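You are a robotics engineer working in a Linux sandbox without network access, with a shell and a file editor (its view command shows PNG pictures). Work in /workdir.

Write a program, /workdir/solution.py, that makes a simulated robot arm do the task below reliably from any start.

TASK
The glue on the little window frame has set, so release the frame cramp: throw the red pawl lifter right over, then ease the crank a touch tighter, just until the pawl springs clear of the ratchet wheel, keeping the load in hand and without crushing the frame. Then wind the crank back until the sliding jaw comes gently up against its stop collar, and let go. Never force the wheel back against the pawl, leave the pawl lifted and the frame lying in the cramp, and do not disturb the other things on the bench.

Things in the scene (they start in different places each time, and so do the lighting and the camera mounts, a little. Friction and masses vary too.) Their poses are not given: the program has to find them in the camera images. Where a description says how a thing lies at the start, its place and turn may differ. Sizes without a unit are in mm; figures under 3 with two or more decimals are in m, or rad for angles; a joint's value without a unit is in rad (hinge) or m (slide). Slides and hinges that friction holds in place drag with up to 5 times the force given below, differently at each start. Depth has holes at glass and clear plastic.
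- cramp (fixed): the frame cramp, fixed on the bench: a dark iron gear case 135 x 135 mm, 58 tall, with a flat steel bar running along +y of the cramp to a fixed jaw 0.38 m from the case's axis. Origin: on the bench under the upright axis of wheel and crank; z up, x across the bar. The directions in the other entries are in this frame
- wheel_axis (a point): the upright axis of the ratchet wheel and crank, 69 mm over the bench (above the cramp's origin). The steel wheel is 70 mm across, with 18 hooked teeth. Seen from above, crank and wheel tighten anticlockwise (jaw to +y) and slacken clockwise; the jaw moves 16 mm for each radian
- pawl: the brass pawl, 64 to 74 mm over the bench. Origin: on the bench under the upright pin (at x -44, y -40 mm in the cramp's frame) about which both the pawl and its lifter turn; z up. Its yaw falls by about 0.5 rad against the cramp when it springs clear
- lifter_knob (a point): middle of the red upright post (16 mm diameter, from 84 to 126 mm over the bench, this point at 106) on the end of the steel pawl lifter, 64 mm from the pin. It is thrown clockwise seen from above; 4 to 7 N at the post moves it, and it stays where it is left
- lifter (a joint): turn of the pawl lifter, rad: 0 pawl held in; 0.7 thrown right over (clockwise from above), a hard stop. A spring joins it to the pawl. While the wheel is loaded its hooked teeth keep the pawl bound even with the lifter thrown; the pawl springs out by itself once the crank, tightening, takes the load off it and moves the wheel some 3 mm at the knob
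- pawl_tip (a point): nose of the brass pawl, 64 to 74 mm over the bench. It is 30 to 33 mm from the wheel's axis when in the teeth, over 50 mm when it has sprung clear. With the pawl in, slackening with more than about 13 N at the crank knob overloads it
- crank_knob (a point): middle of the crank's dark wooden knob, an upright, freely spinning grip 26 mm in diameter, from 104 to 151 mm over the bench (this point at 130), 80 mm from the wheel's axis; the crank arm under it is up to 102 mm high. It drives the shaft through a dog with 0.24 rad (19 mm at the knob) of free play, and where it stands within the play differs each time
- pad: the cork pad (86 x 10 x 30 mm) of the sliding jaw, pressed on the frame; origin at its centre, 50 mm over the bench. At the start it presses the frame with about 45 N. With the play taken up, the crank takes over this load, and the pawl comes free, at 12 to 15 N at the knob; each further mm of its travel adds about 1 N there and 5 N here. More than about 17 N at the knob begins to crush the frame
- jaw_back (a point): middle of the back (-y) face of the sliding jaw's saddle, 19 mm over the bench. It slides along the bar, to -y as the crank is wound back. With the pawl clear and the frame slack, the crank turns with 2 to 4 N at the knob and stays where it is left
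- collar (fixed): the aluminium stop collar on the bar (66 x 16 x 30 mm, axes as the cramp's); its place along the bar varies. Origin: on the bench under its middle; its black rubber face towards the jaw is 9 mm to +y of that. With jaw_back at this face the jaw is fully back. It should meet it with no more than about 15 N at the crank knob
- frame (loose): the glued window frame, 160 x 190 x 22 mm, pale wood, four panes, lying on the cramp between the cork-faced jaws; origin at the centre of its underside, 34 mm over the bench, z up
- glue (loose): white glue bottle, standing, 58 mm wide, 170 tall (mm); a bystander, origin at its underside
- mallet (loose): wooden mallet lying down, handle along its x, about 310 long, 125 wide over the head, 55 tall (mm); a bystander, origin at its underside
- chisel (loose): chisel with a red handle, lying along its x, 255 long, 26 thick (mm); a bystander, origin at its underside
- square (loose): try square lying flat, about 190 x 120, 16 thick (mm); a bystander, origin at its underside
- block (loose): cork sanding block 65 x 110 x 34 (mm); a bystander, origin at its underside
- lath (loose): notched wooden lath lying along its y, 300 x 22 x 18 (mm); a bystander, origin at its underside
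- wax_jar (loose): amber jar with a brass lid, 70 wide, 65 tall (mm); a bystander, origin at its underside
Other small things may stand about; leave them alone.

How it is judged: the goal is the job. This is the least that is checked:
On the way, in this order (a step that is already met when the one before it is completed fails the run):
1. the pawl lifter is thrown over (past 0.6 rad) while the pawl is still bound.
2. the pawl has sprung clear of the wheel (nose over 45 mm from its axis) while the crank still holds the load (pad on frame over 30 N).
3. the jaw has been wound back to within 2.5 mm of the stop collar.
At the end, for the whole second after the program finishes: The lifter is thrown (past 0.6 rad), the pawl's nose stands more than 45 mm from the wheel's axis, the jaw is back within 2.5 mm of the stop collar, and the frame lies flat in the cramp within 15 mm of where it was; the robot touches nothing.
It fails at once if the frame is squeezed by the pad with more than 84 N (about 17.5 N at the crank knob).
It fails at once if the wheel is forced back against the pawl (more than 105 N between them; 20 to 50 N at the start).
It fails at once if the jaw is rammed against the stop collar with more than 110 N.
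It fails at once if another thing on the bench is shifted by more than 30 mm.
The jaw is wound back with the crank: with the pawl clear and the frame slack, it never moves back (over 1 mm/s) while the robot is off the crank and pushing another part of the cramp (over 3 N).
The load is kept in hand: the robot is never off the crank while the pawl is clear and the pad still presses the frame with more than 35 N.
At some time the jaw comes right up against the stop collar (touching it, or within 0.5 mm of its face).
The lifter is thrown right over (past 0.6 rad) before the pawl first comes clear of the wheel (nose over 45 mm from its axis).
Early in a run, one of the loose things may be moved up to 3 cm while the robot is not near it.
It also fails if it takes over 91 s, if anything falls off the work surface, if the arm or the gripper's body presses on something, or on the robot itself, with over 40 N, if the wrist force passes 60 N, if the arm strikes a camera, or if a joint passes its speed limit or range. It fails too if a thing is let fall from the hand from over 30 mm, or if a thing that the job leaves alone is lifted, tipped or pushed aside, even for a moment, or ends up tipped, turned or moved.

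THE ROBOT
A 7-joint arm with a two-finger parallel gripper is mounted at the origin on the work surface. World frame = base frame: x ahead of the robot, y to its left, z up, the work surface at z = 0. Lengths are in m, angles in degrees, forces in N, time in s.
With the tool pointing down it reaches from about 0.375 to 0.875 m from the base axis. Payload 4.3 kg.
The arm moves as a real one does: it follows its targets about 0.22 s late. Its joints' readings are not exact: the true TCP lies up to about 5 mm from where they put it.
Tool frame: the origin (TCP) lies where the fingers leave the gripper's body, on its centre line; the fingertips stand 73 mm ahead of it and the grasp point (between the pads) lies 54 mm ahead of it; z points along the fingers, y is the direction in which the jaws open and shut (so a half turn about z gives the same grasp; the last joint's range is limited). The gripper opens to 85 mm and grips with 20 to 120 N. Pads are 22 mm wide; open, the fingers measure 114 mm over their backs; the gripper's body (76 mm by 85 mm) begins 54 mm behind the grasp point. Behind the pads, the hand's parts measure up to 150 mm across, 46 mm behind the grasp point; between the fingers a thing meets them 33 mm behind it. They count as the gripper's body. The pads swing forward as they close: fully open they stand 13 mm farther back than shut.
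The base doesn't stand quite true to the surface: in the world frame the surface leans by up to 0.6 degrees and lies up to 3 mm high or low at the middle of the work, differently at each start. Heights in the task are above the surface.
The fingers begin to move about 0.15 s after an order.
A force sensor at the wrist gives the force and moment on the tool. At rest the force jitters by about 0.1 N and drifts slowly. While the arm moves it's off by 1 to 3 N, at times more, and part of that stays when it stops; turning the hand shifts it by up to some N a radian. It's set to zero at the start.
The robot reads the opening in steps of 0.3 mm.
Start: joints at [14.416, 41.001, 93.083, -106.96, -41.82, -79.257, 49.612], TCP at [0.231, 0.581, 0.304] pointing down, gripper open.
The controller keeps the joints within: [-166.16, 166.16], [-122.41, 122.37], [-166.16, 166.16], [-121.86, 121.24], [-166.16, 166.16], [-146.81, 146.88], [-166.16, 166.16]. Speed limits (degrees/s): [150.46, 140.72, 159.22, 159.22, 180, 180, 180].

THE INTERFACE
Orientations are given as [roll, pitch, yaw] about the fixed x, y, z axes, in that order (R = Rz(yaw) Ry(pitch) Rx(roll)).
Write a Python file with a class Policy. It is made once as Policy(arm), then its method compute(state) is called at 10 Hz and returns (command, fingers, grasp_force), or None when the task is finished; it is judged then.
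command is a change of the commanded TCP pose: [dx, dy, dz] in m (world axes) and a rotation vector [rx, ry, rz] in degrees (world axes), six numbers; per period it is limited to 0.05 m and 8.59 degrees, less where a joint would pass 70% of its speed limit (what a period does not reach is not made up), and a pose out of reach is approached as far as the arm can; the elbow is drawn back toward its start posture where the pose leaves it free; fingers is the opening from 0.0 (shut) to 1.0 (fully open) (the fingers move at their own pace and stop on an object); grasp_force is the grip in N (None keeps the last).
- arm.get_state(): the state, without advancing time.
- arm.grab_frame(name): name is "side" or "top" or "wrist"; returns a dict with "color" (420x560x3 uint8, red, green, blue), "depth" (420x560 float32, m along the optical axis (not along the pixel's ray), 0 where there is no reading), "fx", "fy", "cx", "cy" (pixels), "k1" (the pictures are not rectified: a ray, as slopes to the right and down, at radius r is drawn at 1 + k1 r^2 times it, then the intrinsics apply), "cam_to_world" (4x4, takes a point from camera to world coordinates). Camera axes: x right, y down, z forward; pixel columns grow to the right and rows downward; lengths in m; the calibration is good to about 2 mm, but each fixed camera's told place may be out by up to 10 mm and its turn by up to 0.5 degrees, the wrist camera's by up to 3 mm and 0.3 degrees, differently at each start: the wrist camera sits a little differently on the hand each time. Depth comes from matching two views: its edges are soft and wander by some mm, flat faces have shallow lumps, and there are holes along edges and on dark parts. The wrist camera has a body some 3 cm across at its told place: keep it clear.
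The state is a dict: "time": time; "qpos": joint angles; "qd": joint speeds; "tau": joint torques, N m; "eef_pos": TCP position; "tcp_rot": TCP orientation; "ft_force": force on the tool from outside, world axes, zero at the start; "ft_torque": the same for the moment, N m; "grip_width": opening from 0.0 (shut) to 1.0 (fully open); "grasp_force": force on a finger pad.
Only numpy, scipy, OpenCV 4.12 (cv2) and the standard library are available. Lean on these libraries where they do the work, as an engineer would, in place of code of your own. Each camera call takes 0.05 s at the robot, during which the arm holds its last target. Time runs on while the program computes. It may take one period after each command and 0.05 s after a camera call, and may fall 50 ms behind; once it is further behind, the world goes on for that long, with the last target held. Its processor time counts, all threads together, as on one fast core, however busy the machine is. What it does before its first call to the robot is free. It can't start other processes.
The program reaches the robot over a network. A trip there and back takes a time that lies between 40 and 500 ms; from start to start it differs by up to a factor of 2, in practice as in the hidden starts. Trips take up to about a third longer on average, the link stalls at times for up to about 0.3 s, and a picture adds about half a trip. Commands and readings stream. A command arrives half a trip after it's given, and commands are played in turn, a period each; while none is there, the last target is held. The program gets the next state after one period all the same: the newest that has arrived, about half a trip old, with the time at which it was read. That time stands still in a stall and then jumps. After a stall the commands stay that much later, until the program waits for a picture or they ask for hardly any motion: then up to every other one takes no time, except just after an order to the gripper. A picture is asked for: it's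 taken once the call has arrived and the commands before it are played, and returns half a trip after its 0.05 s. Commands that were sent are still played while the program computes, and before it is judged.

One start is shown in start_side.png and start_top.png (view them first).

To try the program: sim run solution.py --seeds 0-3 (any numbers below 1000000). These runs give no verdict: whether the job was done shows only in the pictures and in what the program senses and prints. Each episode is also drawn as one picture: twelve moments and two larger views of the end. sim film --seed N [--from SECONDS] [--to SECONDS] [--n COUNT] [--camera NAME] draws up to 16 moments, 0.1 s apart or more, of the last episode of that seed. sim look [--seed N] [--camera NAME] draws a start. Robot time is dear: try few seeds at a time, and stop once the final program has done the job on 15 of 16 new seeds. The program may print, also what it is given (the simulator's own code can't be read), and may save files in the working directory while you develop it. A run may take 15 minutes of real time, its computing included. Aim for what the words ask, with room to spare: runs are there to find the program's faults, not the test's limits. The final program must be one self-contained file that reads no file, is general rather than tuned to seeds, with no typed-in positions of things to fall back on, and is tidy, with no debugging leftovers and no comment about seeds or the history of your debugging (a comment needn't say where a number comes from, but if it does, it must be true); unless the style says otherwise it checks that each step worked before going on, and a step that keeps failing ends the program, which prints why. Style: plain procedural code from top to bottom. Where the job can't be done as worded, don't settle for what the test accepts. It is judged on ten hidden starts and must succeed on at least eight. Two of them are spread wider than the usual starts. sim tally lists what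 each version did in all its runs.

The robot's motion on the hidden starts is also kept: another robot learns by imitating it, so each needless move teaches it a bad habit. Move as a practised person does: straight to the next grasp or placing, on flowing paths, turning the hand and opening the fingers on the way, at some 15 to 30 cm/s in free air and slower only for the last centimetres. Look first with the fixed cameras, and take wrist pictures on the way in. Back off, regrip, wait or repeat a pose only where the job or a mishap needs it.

View /workdir/start_side.png

View /workdir/start_top.png

```bash
cd /workdir; ls -la; sim --help; sim run --help; sim look --help; sim film --help; nproc; python3 -c "import matplotlib; print(matplotlib.__version__)"
```

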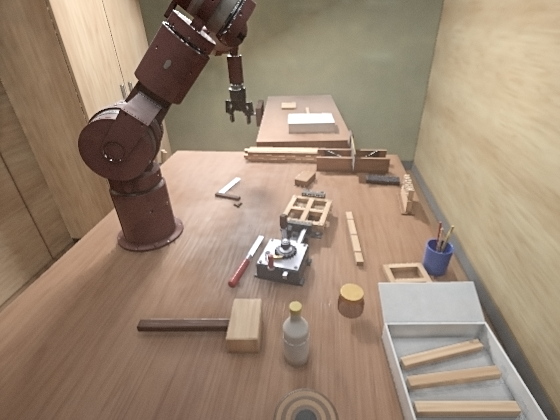

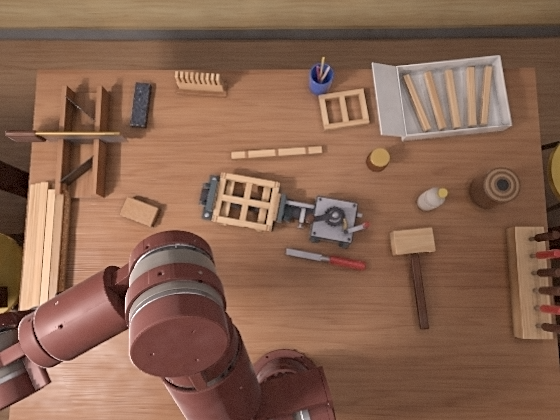

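```text
total 648
drwxr-xr-x  3 agent agent   4096 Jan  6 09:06 .
drwxr-xr-x 23 root  root    4096 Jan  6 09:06 ..
drwxr-xr-x  2 agent agent   4096 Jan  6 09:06 pics
-rw-r--r--  1 agent agent 310370 Jan  1  1970 start_side.png
-rw-r--r--  1 agent agent 336716 Jan  1  1970 start_top.png
usage: sim [-h] {run,look,film,tally} ...

positional arguments:
  {run,look,film,tally}

options:
  -h, --help            show this help message and exit
usage: sim run [-h] [--seeds SEEDS] [--film] program

positional arguments:
  program

options:
  -h, --help     show this help message and exit
  --seeds SEEDS
  --film
usage: sim look [-h] [--seed SEED] [--camera CAMERA]

options:
  -h, --help       show this help message and exit
  --seed SEED
  --camera CAMERA
usage: sim film [-h] [--seed SEED] [--from START] [--to STOP] [--n N]
                [--camera CAMERA]

options:
  -h, --help       show this help message and exit
  --seed SEED
  --from START
  --to STOP
  --n N
  --camera CAMERA
4
Traceback (most recent call last):
  File "<string>", line 1, in <module>
    import matplotlib; print(matplotlib.__version__)
    ^^^^^^^^^^^^^^^^^
ModuleNotFoundError: No module named 'matplotlib'
```

```bash
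cd /workdir; for s in 1 2 3 4 5 6; do sim look --seed $s --camera top; done; sim look --seed 1 --camera wrist; ls pics; mkdir -p dev data
cat > dev/grab.py <<'E'
import numpy as np, pickle, time
class Policy:
    def __init__(s, arm):
        s.arm=arm
    def compute(s, st):
        d={n:s.arm.grab_frame(n) for n in ('top','side','wrist')}
        d['state']=st
        print(st)
        for n in ('top','side','wrist'):
            print(n,{k:v for k,v in d[n].items() if k not in('color','depth')})
        pickle.dump(d,open('/workdir/data/start_%d.pkl'%(time.time()*1000),'wb'))
        return None
E
sim run dev/grab.py --seeds 0-0; ls data
```

```text
picture: /workdir/pics/look_1.png
picture: /workdir/pics/look_2.png
picture: /workdir/pics/look_3.png
picture: /workdir/pics/look_4.png
picture: /workdir/pics/look_5.png
picture: /workdir/pics/look_6.png
picture: /workdir/pics/look_7.png
look_1.png
look_2.png
look_3.png
look_4.png
look_5.png
look_6.png
look_7.png
seed 0: ran (1.7 s)
  peaks (forces smoothed over 0.04 s; joint_speed as a share of its limit): {'wrist_N': 0.04, 'joint_speed': 0.0}
  printed:
    {'time': 0.0, 'qpos': array([  14.41546047,   41.03576536,   93.06719231, -106.97582562,
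            -41.81795379,  -79.2581712 ,   49.61315071]), 'qd': array([-0.07015218, -0.04669693, -0.06032842, -0.00191564,  0.06030919,
            0.1017511 ,  0.01739765]), 'tau': array([-4.12438415e-01, -1.14441849e+02,  2.61996860e+01,  2.93656690e+01,
           -1.69107282e+00, -2.55940034e-02,  8.72127463e-03]), 'eef_pos': array([0.23053199, 0.58075397, 0.30351339]), 'tcp_rot': array([-1.79984227e+02,  4.09827279e-02,  6.83540936e+01]), 'ft_force': array([0., 0., 0.]), 'ft_torque': array([-0.00137955, -0.00089234, -0.00207506]), 'grasp_force': 0.0, 'grip_width': 1.0001405152224825}
    top {'fx': 475.1569251977628, 'fy': 475.1569251977628, 'cx': 274.04316160264307, 'cy': 212.21543869733057, 'k1': 0.02786619501171614, 'cam_to_world': array([[-0.01016878, -0.99014264,  0.13969305,  0.3360981 ],
           [-0.99993698,  0.0107335 ,  0.00328979,  0.00300745],
           [-0.00475675, -0.13965079, -0.99018939,  1.52022003],
           [ 0.        ,  0.        ,  0.        ,  1.        ]])}
    side {'fx': 325.5619999757307, 'fy': 325.5619999757307, 'cx': 285.2081714962298, 'cy': 209.16174513462323, 'k1': -0.0032781821440493715, 'cam_to_world': array([[ 0.99296536,  0.06590574, -0.09836785,  0.64656313],
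           [ 0.11824158, -0.50826843,  0.85304286, -0.96099552],
           [ 0.00622315, -0.85867318, -0.51248575,  0.68665164],
           [ 0.        ,  0.        ,  0.        ,  1.        ]])}
    wrist {'fx': 427.787058298404, 'fy': 427.787058298404, 'cx': 283.164368053245, 'cy': 214.27079759300017, 'k1': -0.13594702271929365, 'cam_to_world': array([[ 9.29835712e-01, -3.50286930e-01, -1.12714753e-01,
             2.79986017e-01],
           [-3.67974181e-01, -8.85756186e-01, -2.82897474e-01,
             6.45901345e-01],
           [-7.42502023e-04,  3.04524293e-01, -9.52504280e-01,
             3.72895581e-01],
           [ 0.00000000e+00,  0.00000000e+00,  0.00000000e+00,
             1.00000000e+00]])}
1 run
start_1799226708860.pkl
```

```bash
cd /workdir; python3 -c "
import cv2,numpy as np
ims=[cv2.imread(f'pics/look_{i}.png') for i in range(1,8)]
print([i.shape for i in ims])
cv2.imwrite('pics/m.png',np.vstack([np.hstack(ims[:3]),np.hstack(ims[3:6])]))
import pickle,glob
d=pickle.load(open(glob.glob('data/start*')[0],'rb'))
t=d['top']['color'][...,::-1]
cv2.imwrite('pics/a.png',np.hstack([t,d['side']['color'][...,::-1],d['wrist']['color'][...,::-1]]))
"
```

View /workdir/pics/m.png

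View /workdir/pics/a.png

```text
[(420, 560, 3), (420, 560, 3), (420, 560, 3), (420, 560, 3), (420, 560, 3), (420, 560, 3), (420, 560, 3)]
```

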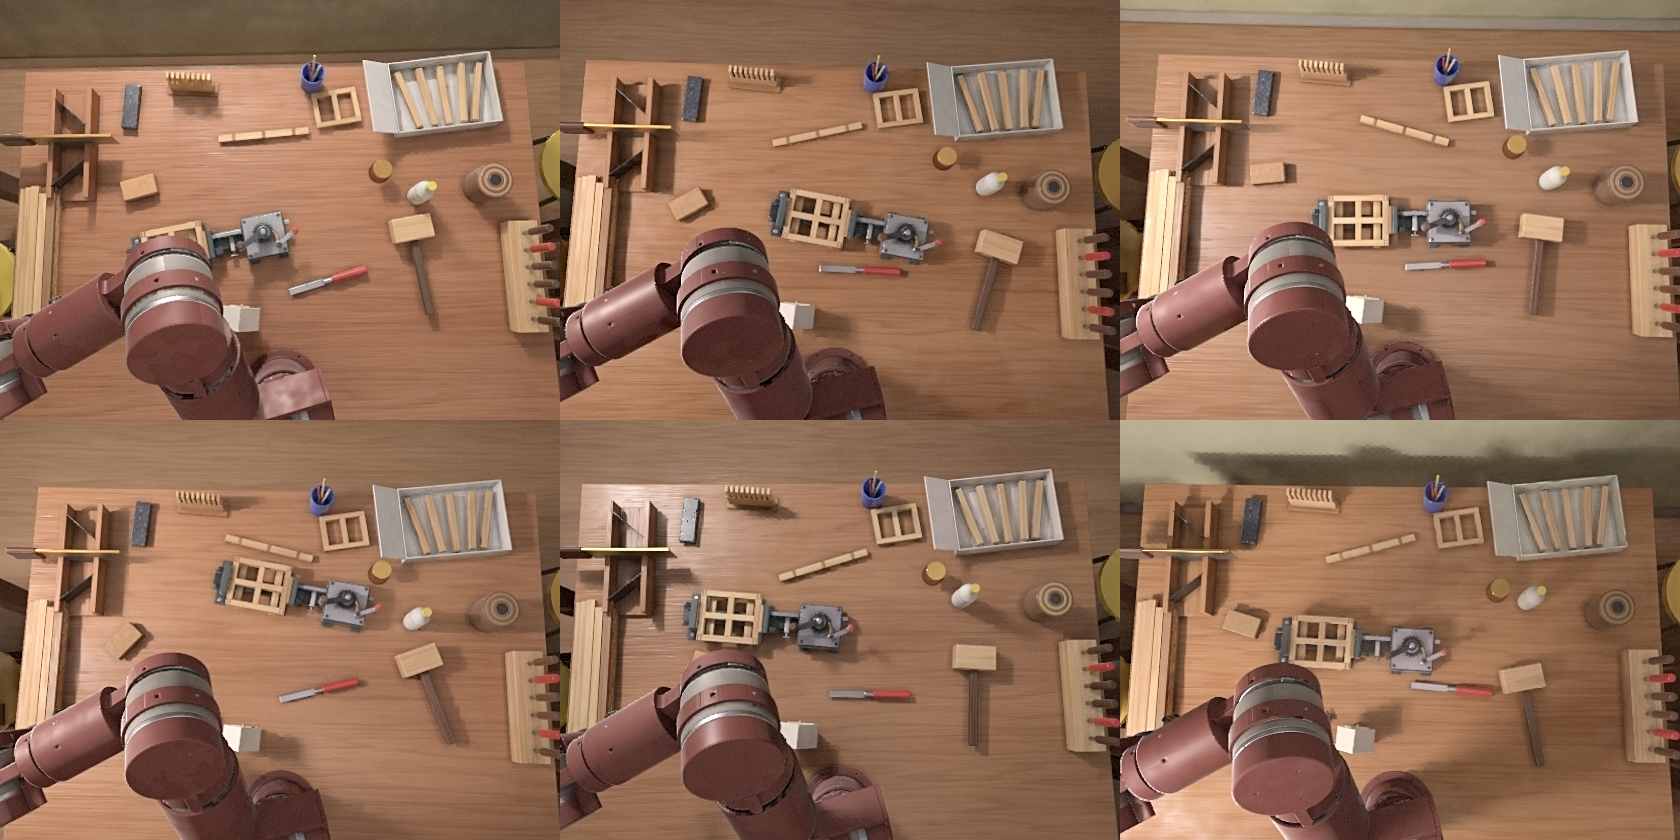

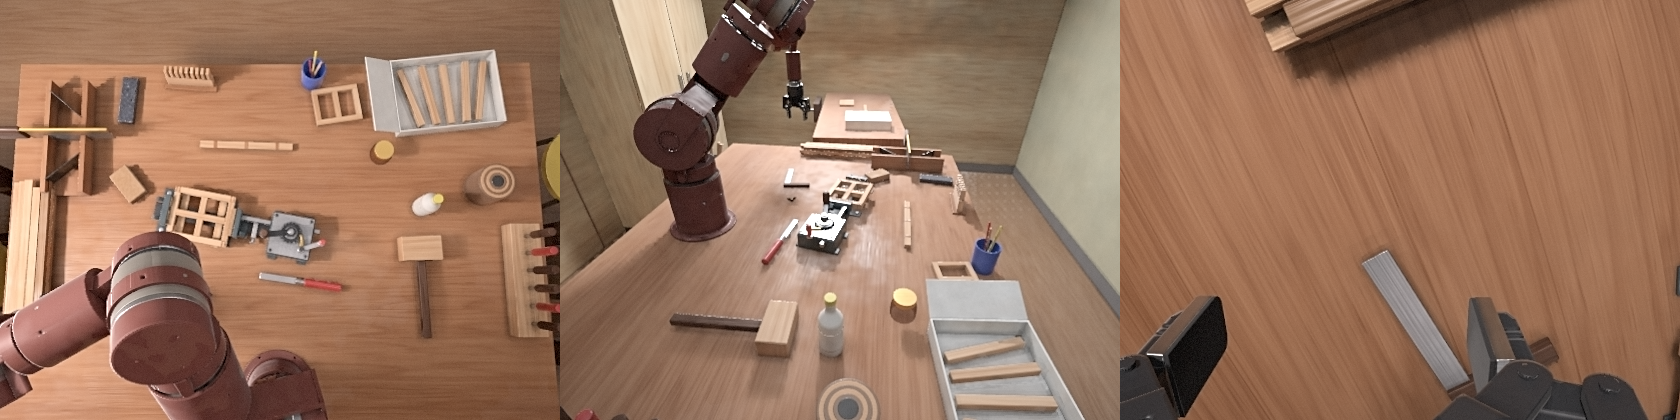

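```bash
cd /workdir; cat > dev/util.py <<'E'
import numpy as np, cv2
def cloud(f):
    h,w=f['depth'].shape
    u,v=np.meshgrid(np.arange(w),np.arange(h))
    xd=(u-f['cx'])/f['fx']; yd=(v-f['cy'])/f['fy']
    x,y=xd.copy(),yd.copy()
    for _ in range(8):
        s=1+f['k1']*(x*x+y*y); x,y=xd/s,yd/s
    d=f['depth']; T=f['cam_to_world']
    return np.stack([x*d,y*d,d],-1)@T[:3,:3].T+T[:3,3]
def hcol(z,valid,lo=0,hi=0.16):
    im=cv2.applyColorMap(np.clip((z-lo)/(hi-lo)*255,0,255).astype(np.uint8),cv2.COLORMAP_TURBO); im[~valid]=0; return im
E
python3 -c "
import sys; sys.path.insert(0,'dev')
from util import *
import pickle,glob
d=pickle.load(open(glob.glob('data/start*')[0],'rb'))
rows=[]
for n,(a,b,c,e) in (('top',(170,280,145,345)),('side',(165,275,170,370))):
    f=d[n];P=cloud(f)
    r=np.hstack([f['color'][a:b,c:e,::-1],hcol(P[...,2],f['depth']>0)[a:b,c:e]])
    rows.append(cv2.resize(r,None,fx=4,fy=4,interpolation=cv2.INTER_CUBIC))
cv2.imwrite('pics/a.png',np.vstack(rows))
from scipy.spatial.transform import Rotation as R
s=d['state'];Rt=R.from_euler('xyz',s['tcp_rot'],degrees=True).as_matrix()
T=d['wrist']['cam_to_world'];print(Rt.T@(T[:3,3]-s['eef_pos']),Rt.T@T[:3,:3])
print(cloud(d['top'])[232,290],cloud(d['top'])[243,322])
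"
```

View /workdir/pics/a.png

```text
[ 0.07874569  0.0219166  -0.06944457] [[ 9.63362612e-04 -9.52721461e-01 -3.03843528e-01]
 [ 9.99999427e-01  1.05956821e-03 -1.51760048e-04]
 [ 4.66527997e-04 -3.03843208e-01  9.52721936e-01]]
[ 0.47482259 -0.03917903  0.11192504] [ 0.44015225 -0.13224969  0.1247307 ]
```

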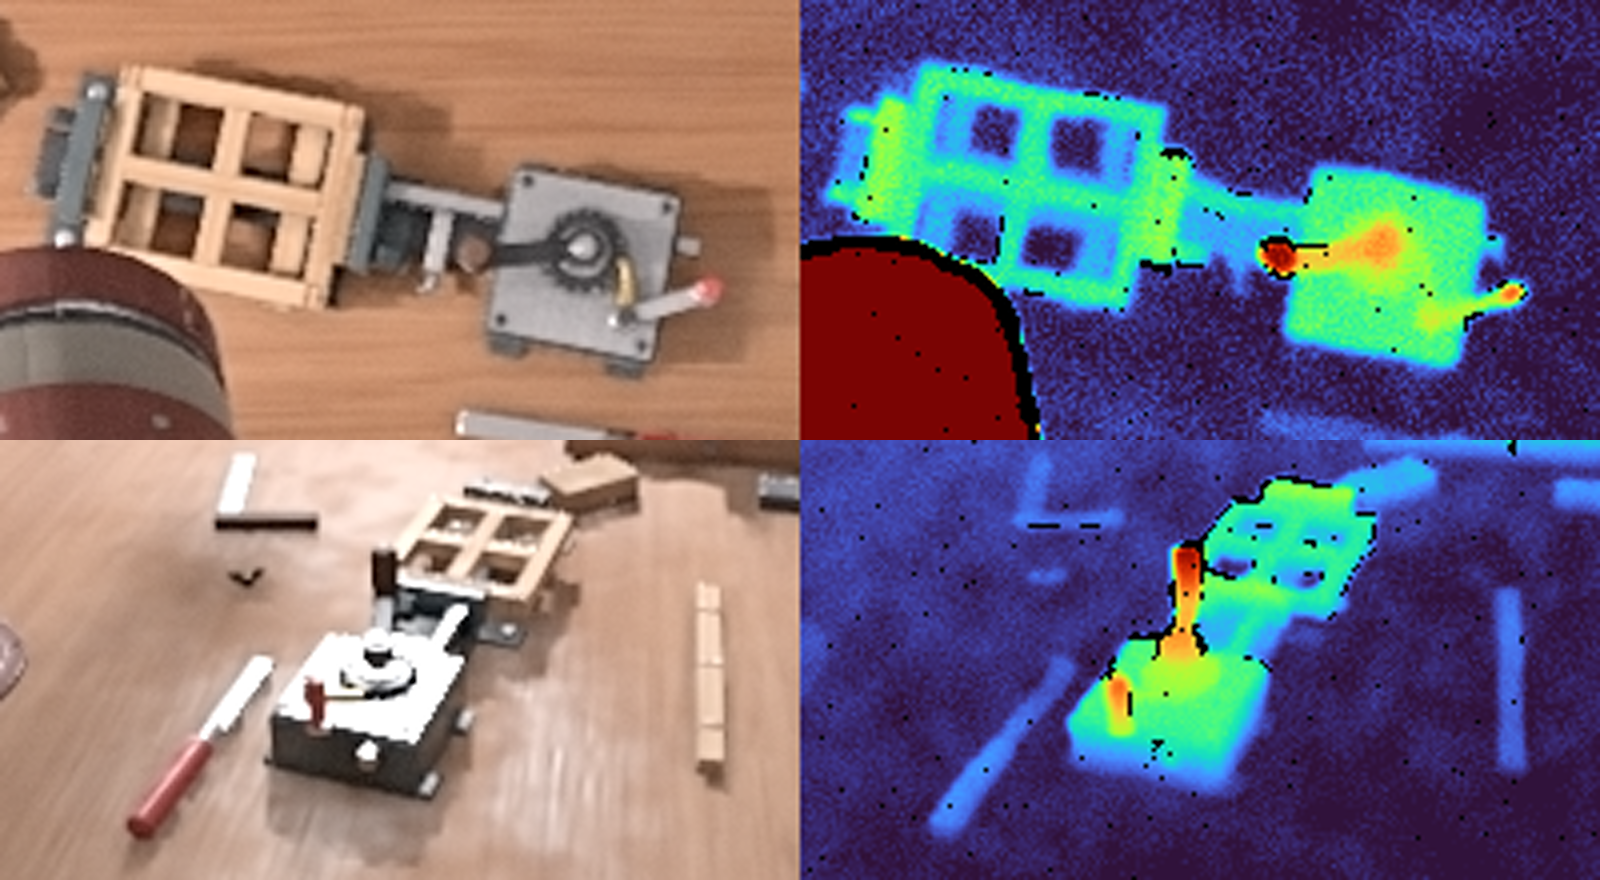

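```bash
cd /workdir; cat >> dev/util.py <<'E'
def rot2(a): return np.array([[np.cos(a),-np.sin(a)],[np.sin(a),np.cos(a)]])
def fit_plane(p,band):
    A=np.c_[p[:,:2],np.ones(len(p))]
    c=np.array([0,0,np.median(p[:,2])])
    for b in band:
        k=np.abs(p[:,2]-A@c)<b
        c=np.linalg.lstsq(A[k],p[k,2],rcond=None)[0]
    return c
def coarse(f):
    P=cloud(f)[f['depth']>0]
    lo=np.array([0.15,-0.6]); cell=0.005; n=(170,240)
    P=P[(P[:,0]>lo[0])&(P[:,0]<lo[0]+n[0]*cell)&(P[:,1]>lo[1])&(P[:,1]<lo[1]+n[1]*cell)&(np.abs(P[:,2])<0.2)]
    c=fit_plane(P[::7],(0.02,0.01,0.006))
    h=P[:,2]-P[:,:2]@c[:2]-c[2]
    ij=((P[:,:2]-lo)/cell).astype(int); idx=ij[:,0]*n[1]+ij[:,1]
    cnt=np.bincount(idx,minlength=n[0]*n[1]).reshape(n); H=np.bincount(idx,h,n[0]*n[1]).reshape(n)/np.maximum(cnt,1)
    seen=cnt>0
    def ev(a,b): return np.where(seen,np.where((H>a)&(H<b),1,-1),0).astype(np.float32)
    layers=[ev(0.045,0.11),ev(-0.02,0.04),ev(0.075,0.12),ev(0.04,0.075)]
    g=np.arange(-80,81)*cell; X,Y=np.meshgrid(g,g,indexing='ij')
    best=(-1e9,)
    for yaw in np.radians(np.arange(-180,180,4)):
        x=X*np.cos(yaw)+Y*np.sin(yaw); y=-X*np.sin(yaw)+Y*np.cos(yaw)
        m=np.maximum(abs(x),abs(y))
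        fr=(abs(x)<0.08)&(abs(y-0.275)<0.095)&~((abs(x)<0.06)&(abs(y-0.275)<0.075))
        T=[m<0.065,(m>0.075)&(m<0.1)&(y<0.06),np.hypot(x,y)<0.015,fr]
        s=sum(w*cv2.filter2D(L,-1,t.astype(np.float32)/t.sum(),borderType=cv2.BORDER_CONSTANT) for L,t,w in zip(layers,T,(1,1,.5,.7)))
        k=np.unravel_index(s.argmax(),s.shape)
        if s[k]>best[0]: best=(s[k],lo+(np.array(k)+.5)*cell,yaw)
    return best
E
cat > dev/explore.py <<'E'
import sys; sys.path.insert(0,'/workdir/dev')
from util import *
import pickle,time
from scipy.spatial.transform import Rotation as R
class Policy:
    def __init__(s, arm):
        s.arm=arm; s.g=s.run(); s.log=[]
    def compute(s, st):
        s.st=st; s.log.append((st,getattr(s,'p',None)))
        return next(s.g,None)
    def move(s,p,yaw,T,f=1.0):
        p0=s.p.copy(); R0=s.R; rv=(R.from_euler('xyz',[180,0,yaw],degrees=True)*R0.inv()).as_rotvec()
        n=int(T*10); last=0
        for i in range(1,n+1):
            u=i/n; u=u*u*(3-2*u); d=(np.array(p)-p0)*(u-last); r=rv*(u-last); last=u
            s.p=s.p+d; s.R=R.from_rotvec(r)*s.R
            yield np.r_[d,np.degrees(r)],f,None
    def hold(s,n,f=1.0):
        for _ in range(n): yield np.zeros(6),f,None
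    def run(s):
        d={n:s.arm.grab_frame(n) for n in ('top','side')}
        t=time.process_time(); sc,c,yaw=coarse(d['top']); print(sc,c,np.degrees(yaw),time.process_time()-t)
        d['coarse']=(c,yaw)
        s.p=s.st['eef_pos'].copy(); s.R=R.from_euler('xyz',s.st['tcp_rot'],degrees=True)
        Y=np.degrees(yaw)
        W=lambda x,y,z: np.r_[c+rot2(yaw)@[x,y],z]
        yield from s.move(W(-0.02,0.06,0.30),Y,3)
        d['w0']=s.arm.grab_frame('wrist')
        yield from s.hold(8)
        d['w1']=s.arm.grab_frame('wrist'); print(s.st['qpos'],s.st['eef_pos']-s.p,s.st['ft_force'])
        yield from s.move(W(-0.03,0.0,0.28),Y-45,1.5)
        yield from s.hold(6)
        d['w2']=s.arm.grab_frame('wrist'); print(s.st['qpos'],s.st['eef_pos']-s.p,s.st['ft_force'])
        yield from s.move(W(-0.03,0.075,0.245),Y-60,1.5,0.5)
        yield from s.hold(6,0.5)
        d['w3']=s.arm.grab_frame('wrist'); print(s.st['qpos'],s.st['eef_pos']-s.p,s.st['ft_force'])
        d['log']=s.log
        pickle.dump(d,open('/workdir/data/ex_%d.pkl'%(time.time()*1000),'wb'))
E
python3 -c "
import sys; sys.path.insert(0,'dev')
from util import *
import pickle,glob,time
d=pickle.load(open(glob.glob('data/start*')[0],'rb'))
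t=time.time();print(coarse(d['top']),time.time()-t);print(coarse(d['side']))
"
sim run dev/explore.py --seeds 0-2
```

```text
(np.float32(2.5920346), array([ 0.4725, -0.0425]), np.float64(-0.20943951023931956)) 1.0140109062194824
(np.float32(1.8419969), array([ 0.8675, -0.3175]), np.float64(-1.6057029118347832))
seed 0: ran (11.17 s, 1.04 s of it while the program computed)
  peaks (forces smoothed over 0.04 s; joint_speed as a share of its limit): {'wrist_N': 1.03, 'joint_speed': 0.67}
  printed:
    2.5920346 [ 0.4725 -0.0425] -12.000000000000002 1.04276862
    [  -8.51708346   13.12418      21.33889236 -115.12873188   -5.94770897
      -52.93390672   27.37695367] [-0.00171284  0.00348161 -0.00052545] [ 1.28705159 -1.48981656 -0.07798112]
    [  -7.36748757   14.43011951   11.37915104 -116.89778019   -3.63180171
      -49.11406951   62.46516047] [-0.00132087  0.00339893 -0.00020938] [ 0.87188462 -2.6064135   0.01045224]
    [   2.68835943   19.08583732   10.45918084 -116.85528527   -4.65165681
      -44.52896924   87.41942152] [-0.00189605  0.00303477 -0.00034328] [ 0.42042923 -3.02269779 -0.11468802]
seed 1: ran (11.17 s, 1.04 s of it while the program computed)
  peaks (forces smoothed over 0.04 s; joint_speed as a share of its limit): {'wrist_N': 1.07, 'joint_speed': 0.6}
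  printed:
    2.497181 [0.4625 0.0625] 8.0 1.03526133
    [  -4.27348843    9.96749052   31.03202494 -119.60455601   -6.44594691
      -52.00339693   22.33971511] [-0.00045343  0.00088654  0.00016507] [-1.11044792  0.17772323  0.00405886]
    [  -2.68848146   11.99691527   20.21697659 -120.2512736    -5.55716492
      -48.58804903   57.68411965] [0.00016929 0.000615   0.00061054] [-1.55884635  0.42008301  0.24907874]
    [  10.87373856   16.44785665   15.87757198 -120.85352986   -6.48064562
      -43.47417236   82.83792203] [-0.00016134  0.00017022  0.00048308] [-1.6286544   0.71829161  0.20487249]
seed 2: ran (11.51 s, 1.04 s of it while the program computed)
  peaks (forces smoothed over 0.04 s; joint_speed as a share of its limit): {'wrist_N': 0.8, 'joint_speed': 0.69}
  printed:
    2.5491986 [ 0.4725 -0.2125] -12.000000000000002 1.02751994
    [ -14.74863014   16.88927049    8.49739912 -110.85860133   -3.46837581
      -53.93692671    3.20334096] [-0.01338024  0.03536487 -0.00649552] [-0.57272358 -0.15352623 -0.13291873]
    [ -22.31865597   18.27851216    7.98662817 -112.46359062   -2.276204
      -50.89797309   39.49791906] [-0.01328525  0.03636039 -0.0073171 ] [-0.67513882 -0.30715182  0.19961367]
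    [ -12.69291502   20.59307037    7.28710618 -115.58270309   -2.06833822
      -44.98373876   63.31122694] [-0.01310764  0.03520558 -0.00649219] [-0.79802116 -0.23851849  0.16399022]
seed 0 drawn, picture: /workdir/pics/film_4_0.png
seed 1 drawn, picture: /workdir/pics/film_4_1.png
seed 2 drawn, picture: /workdir/pics/film_4_2.png
3 run
```

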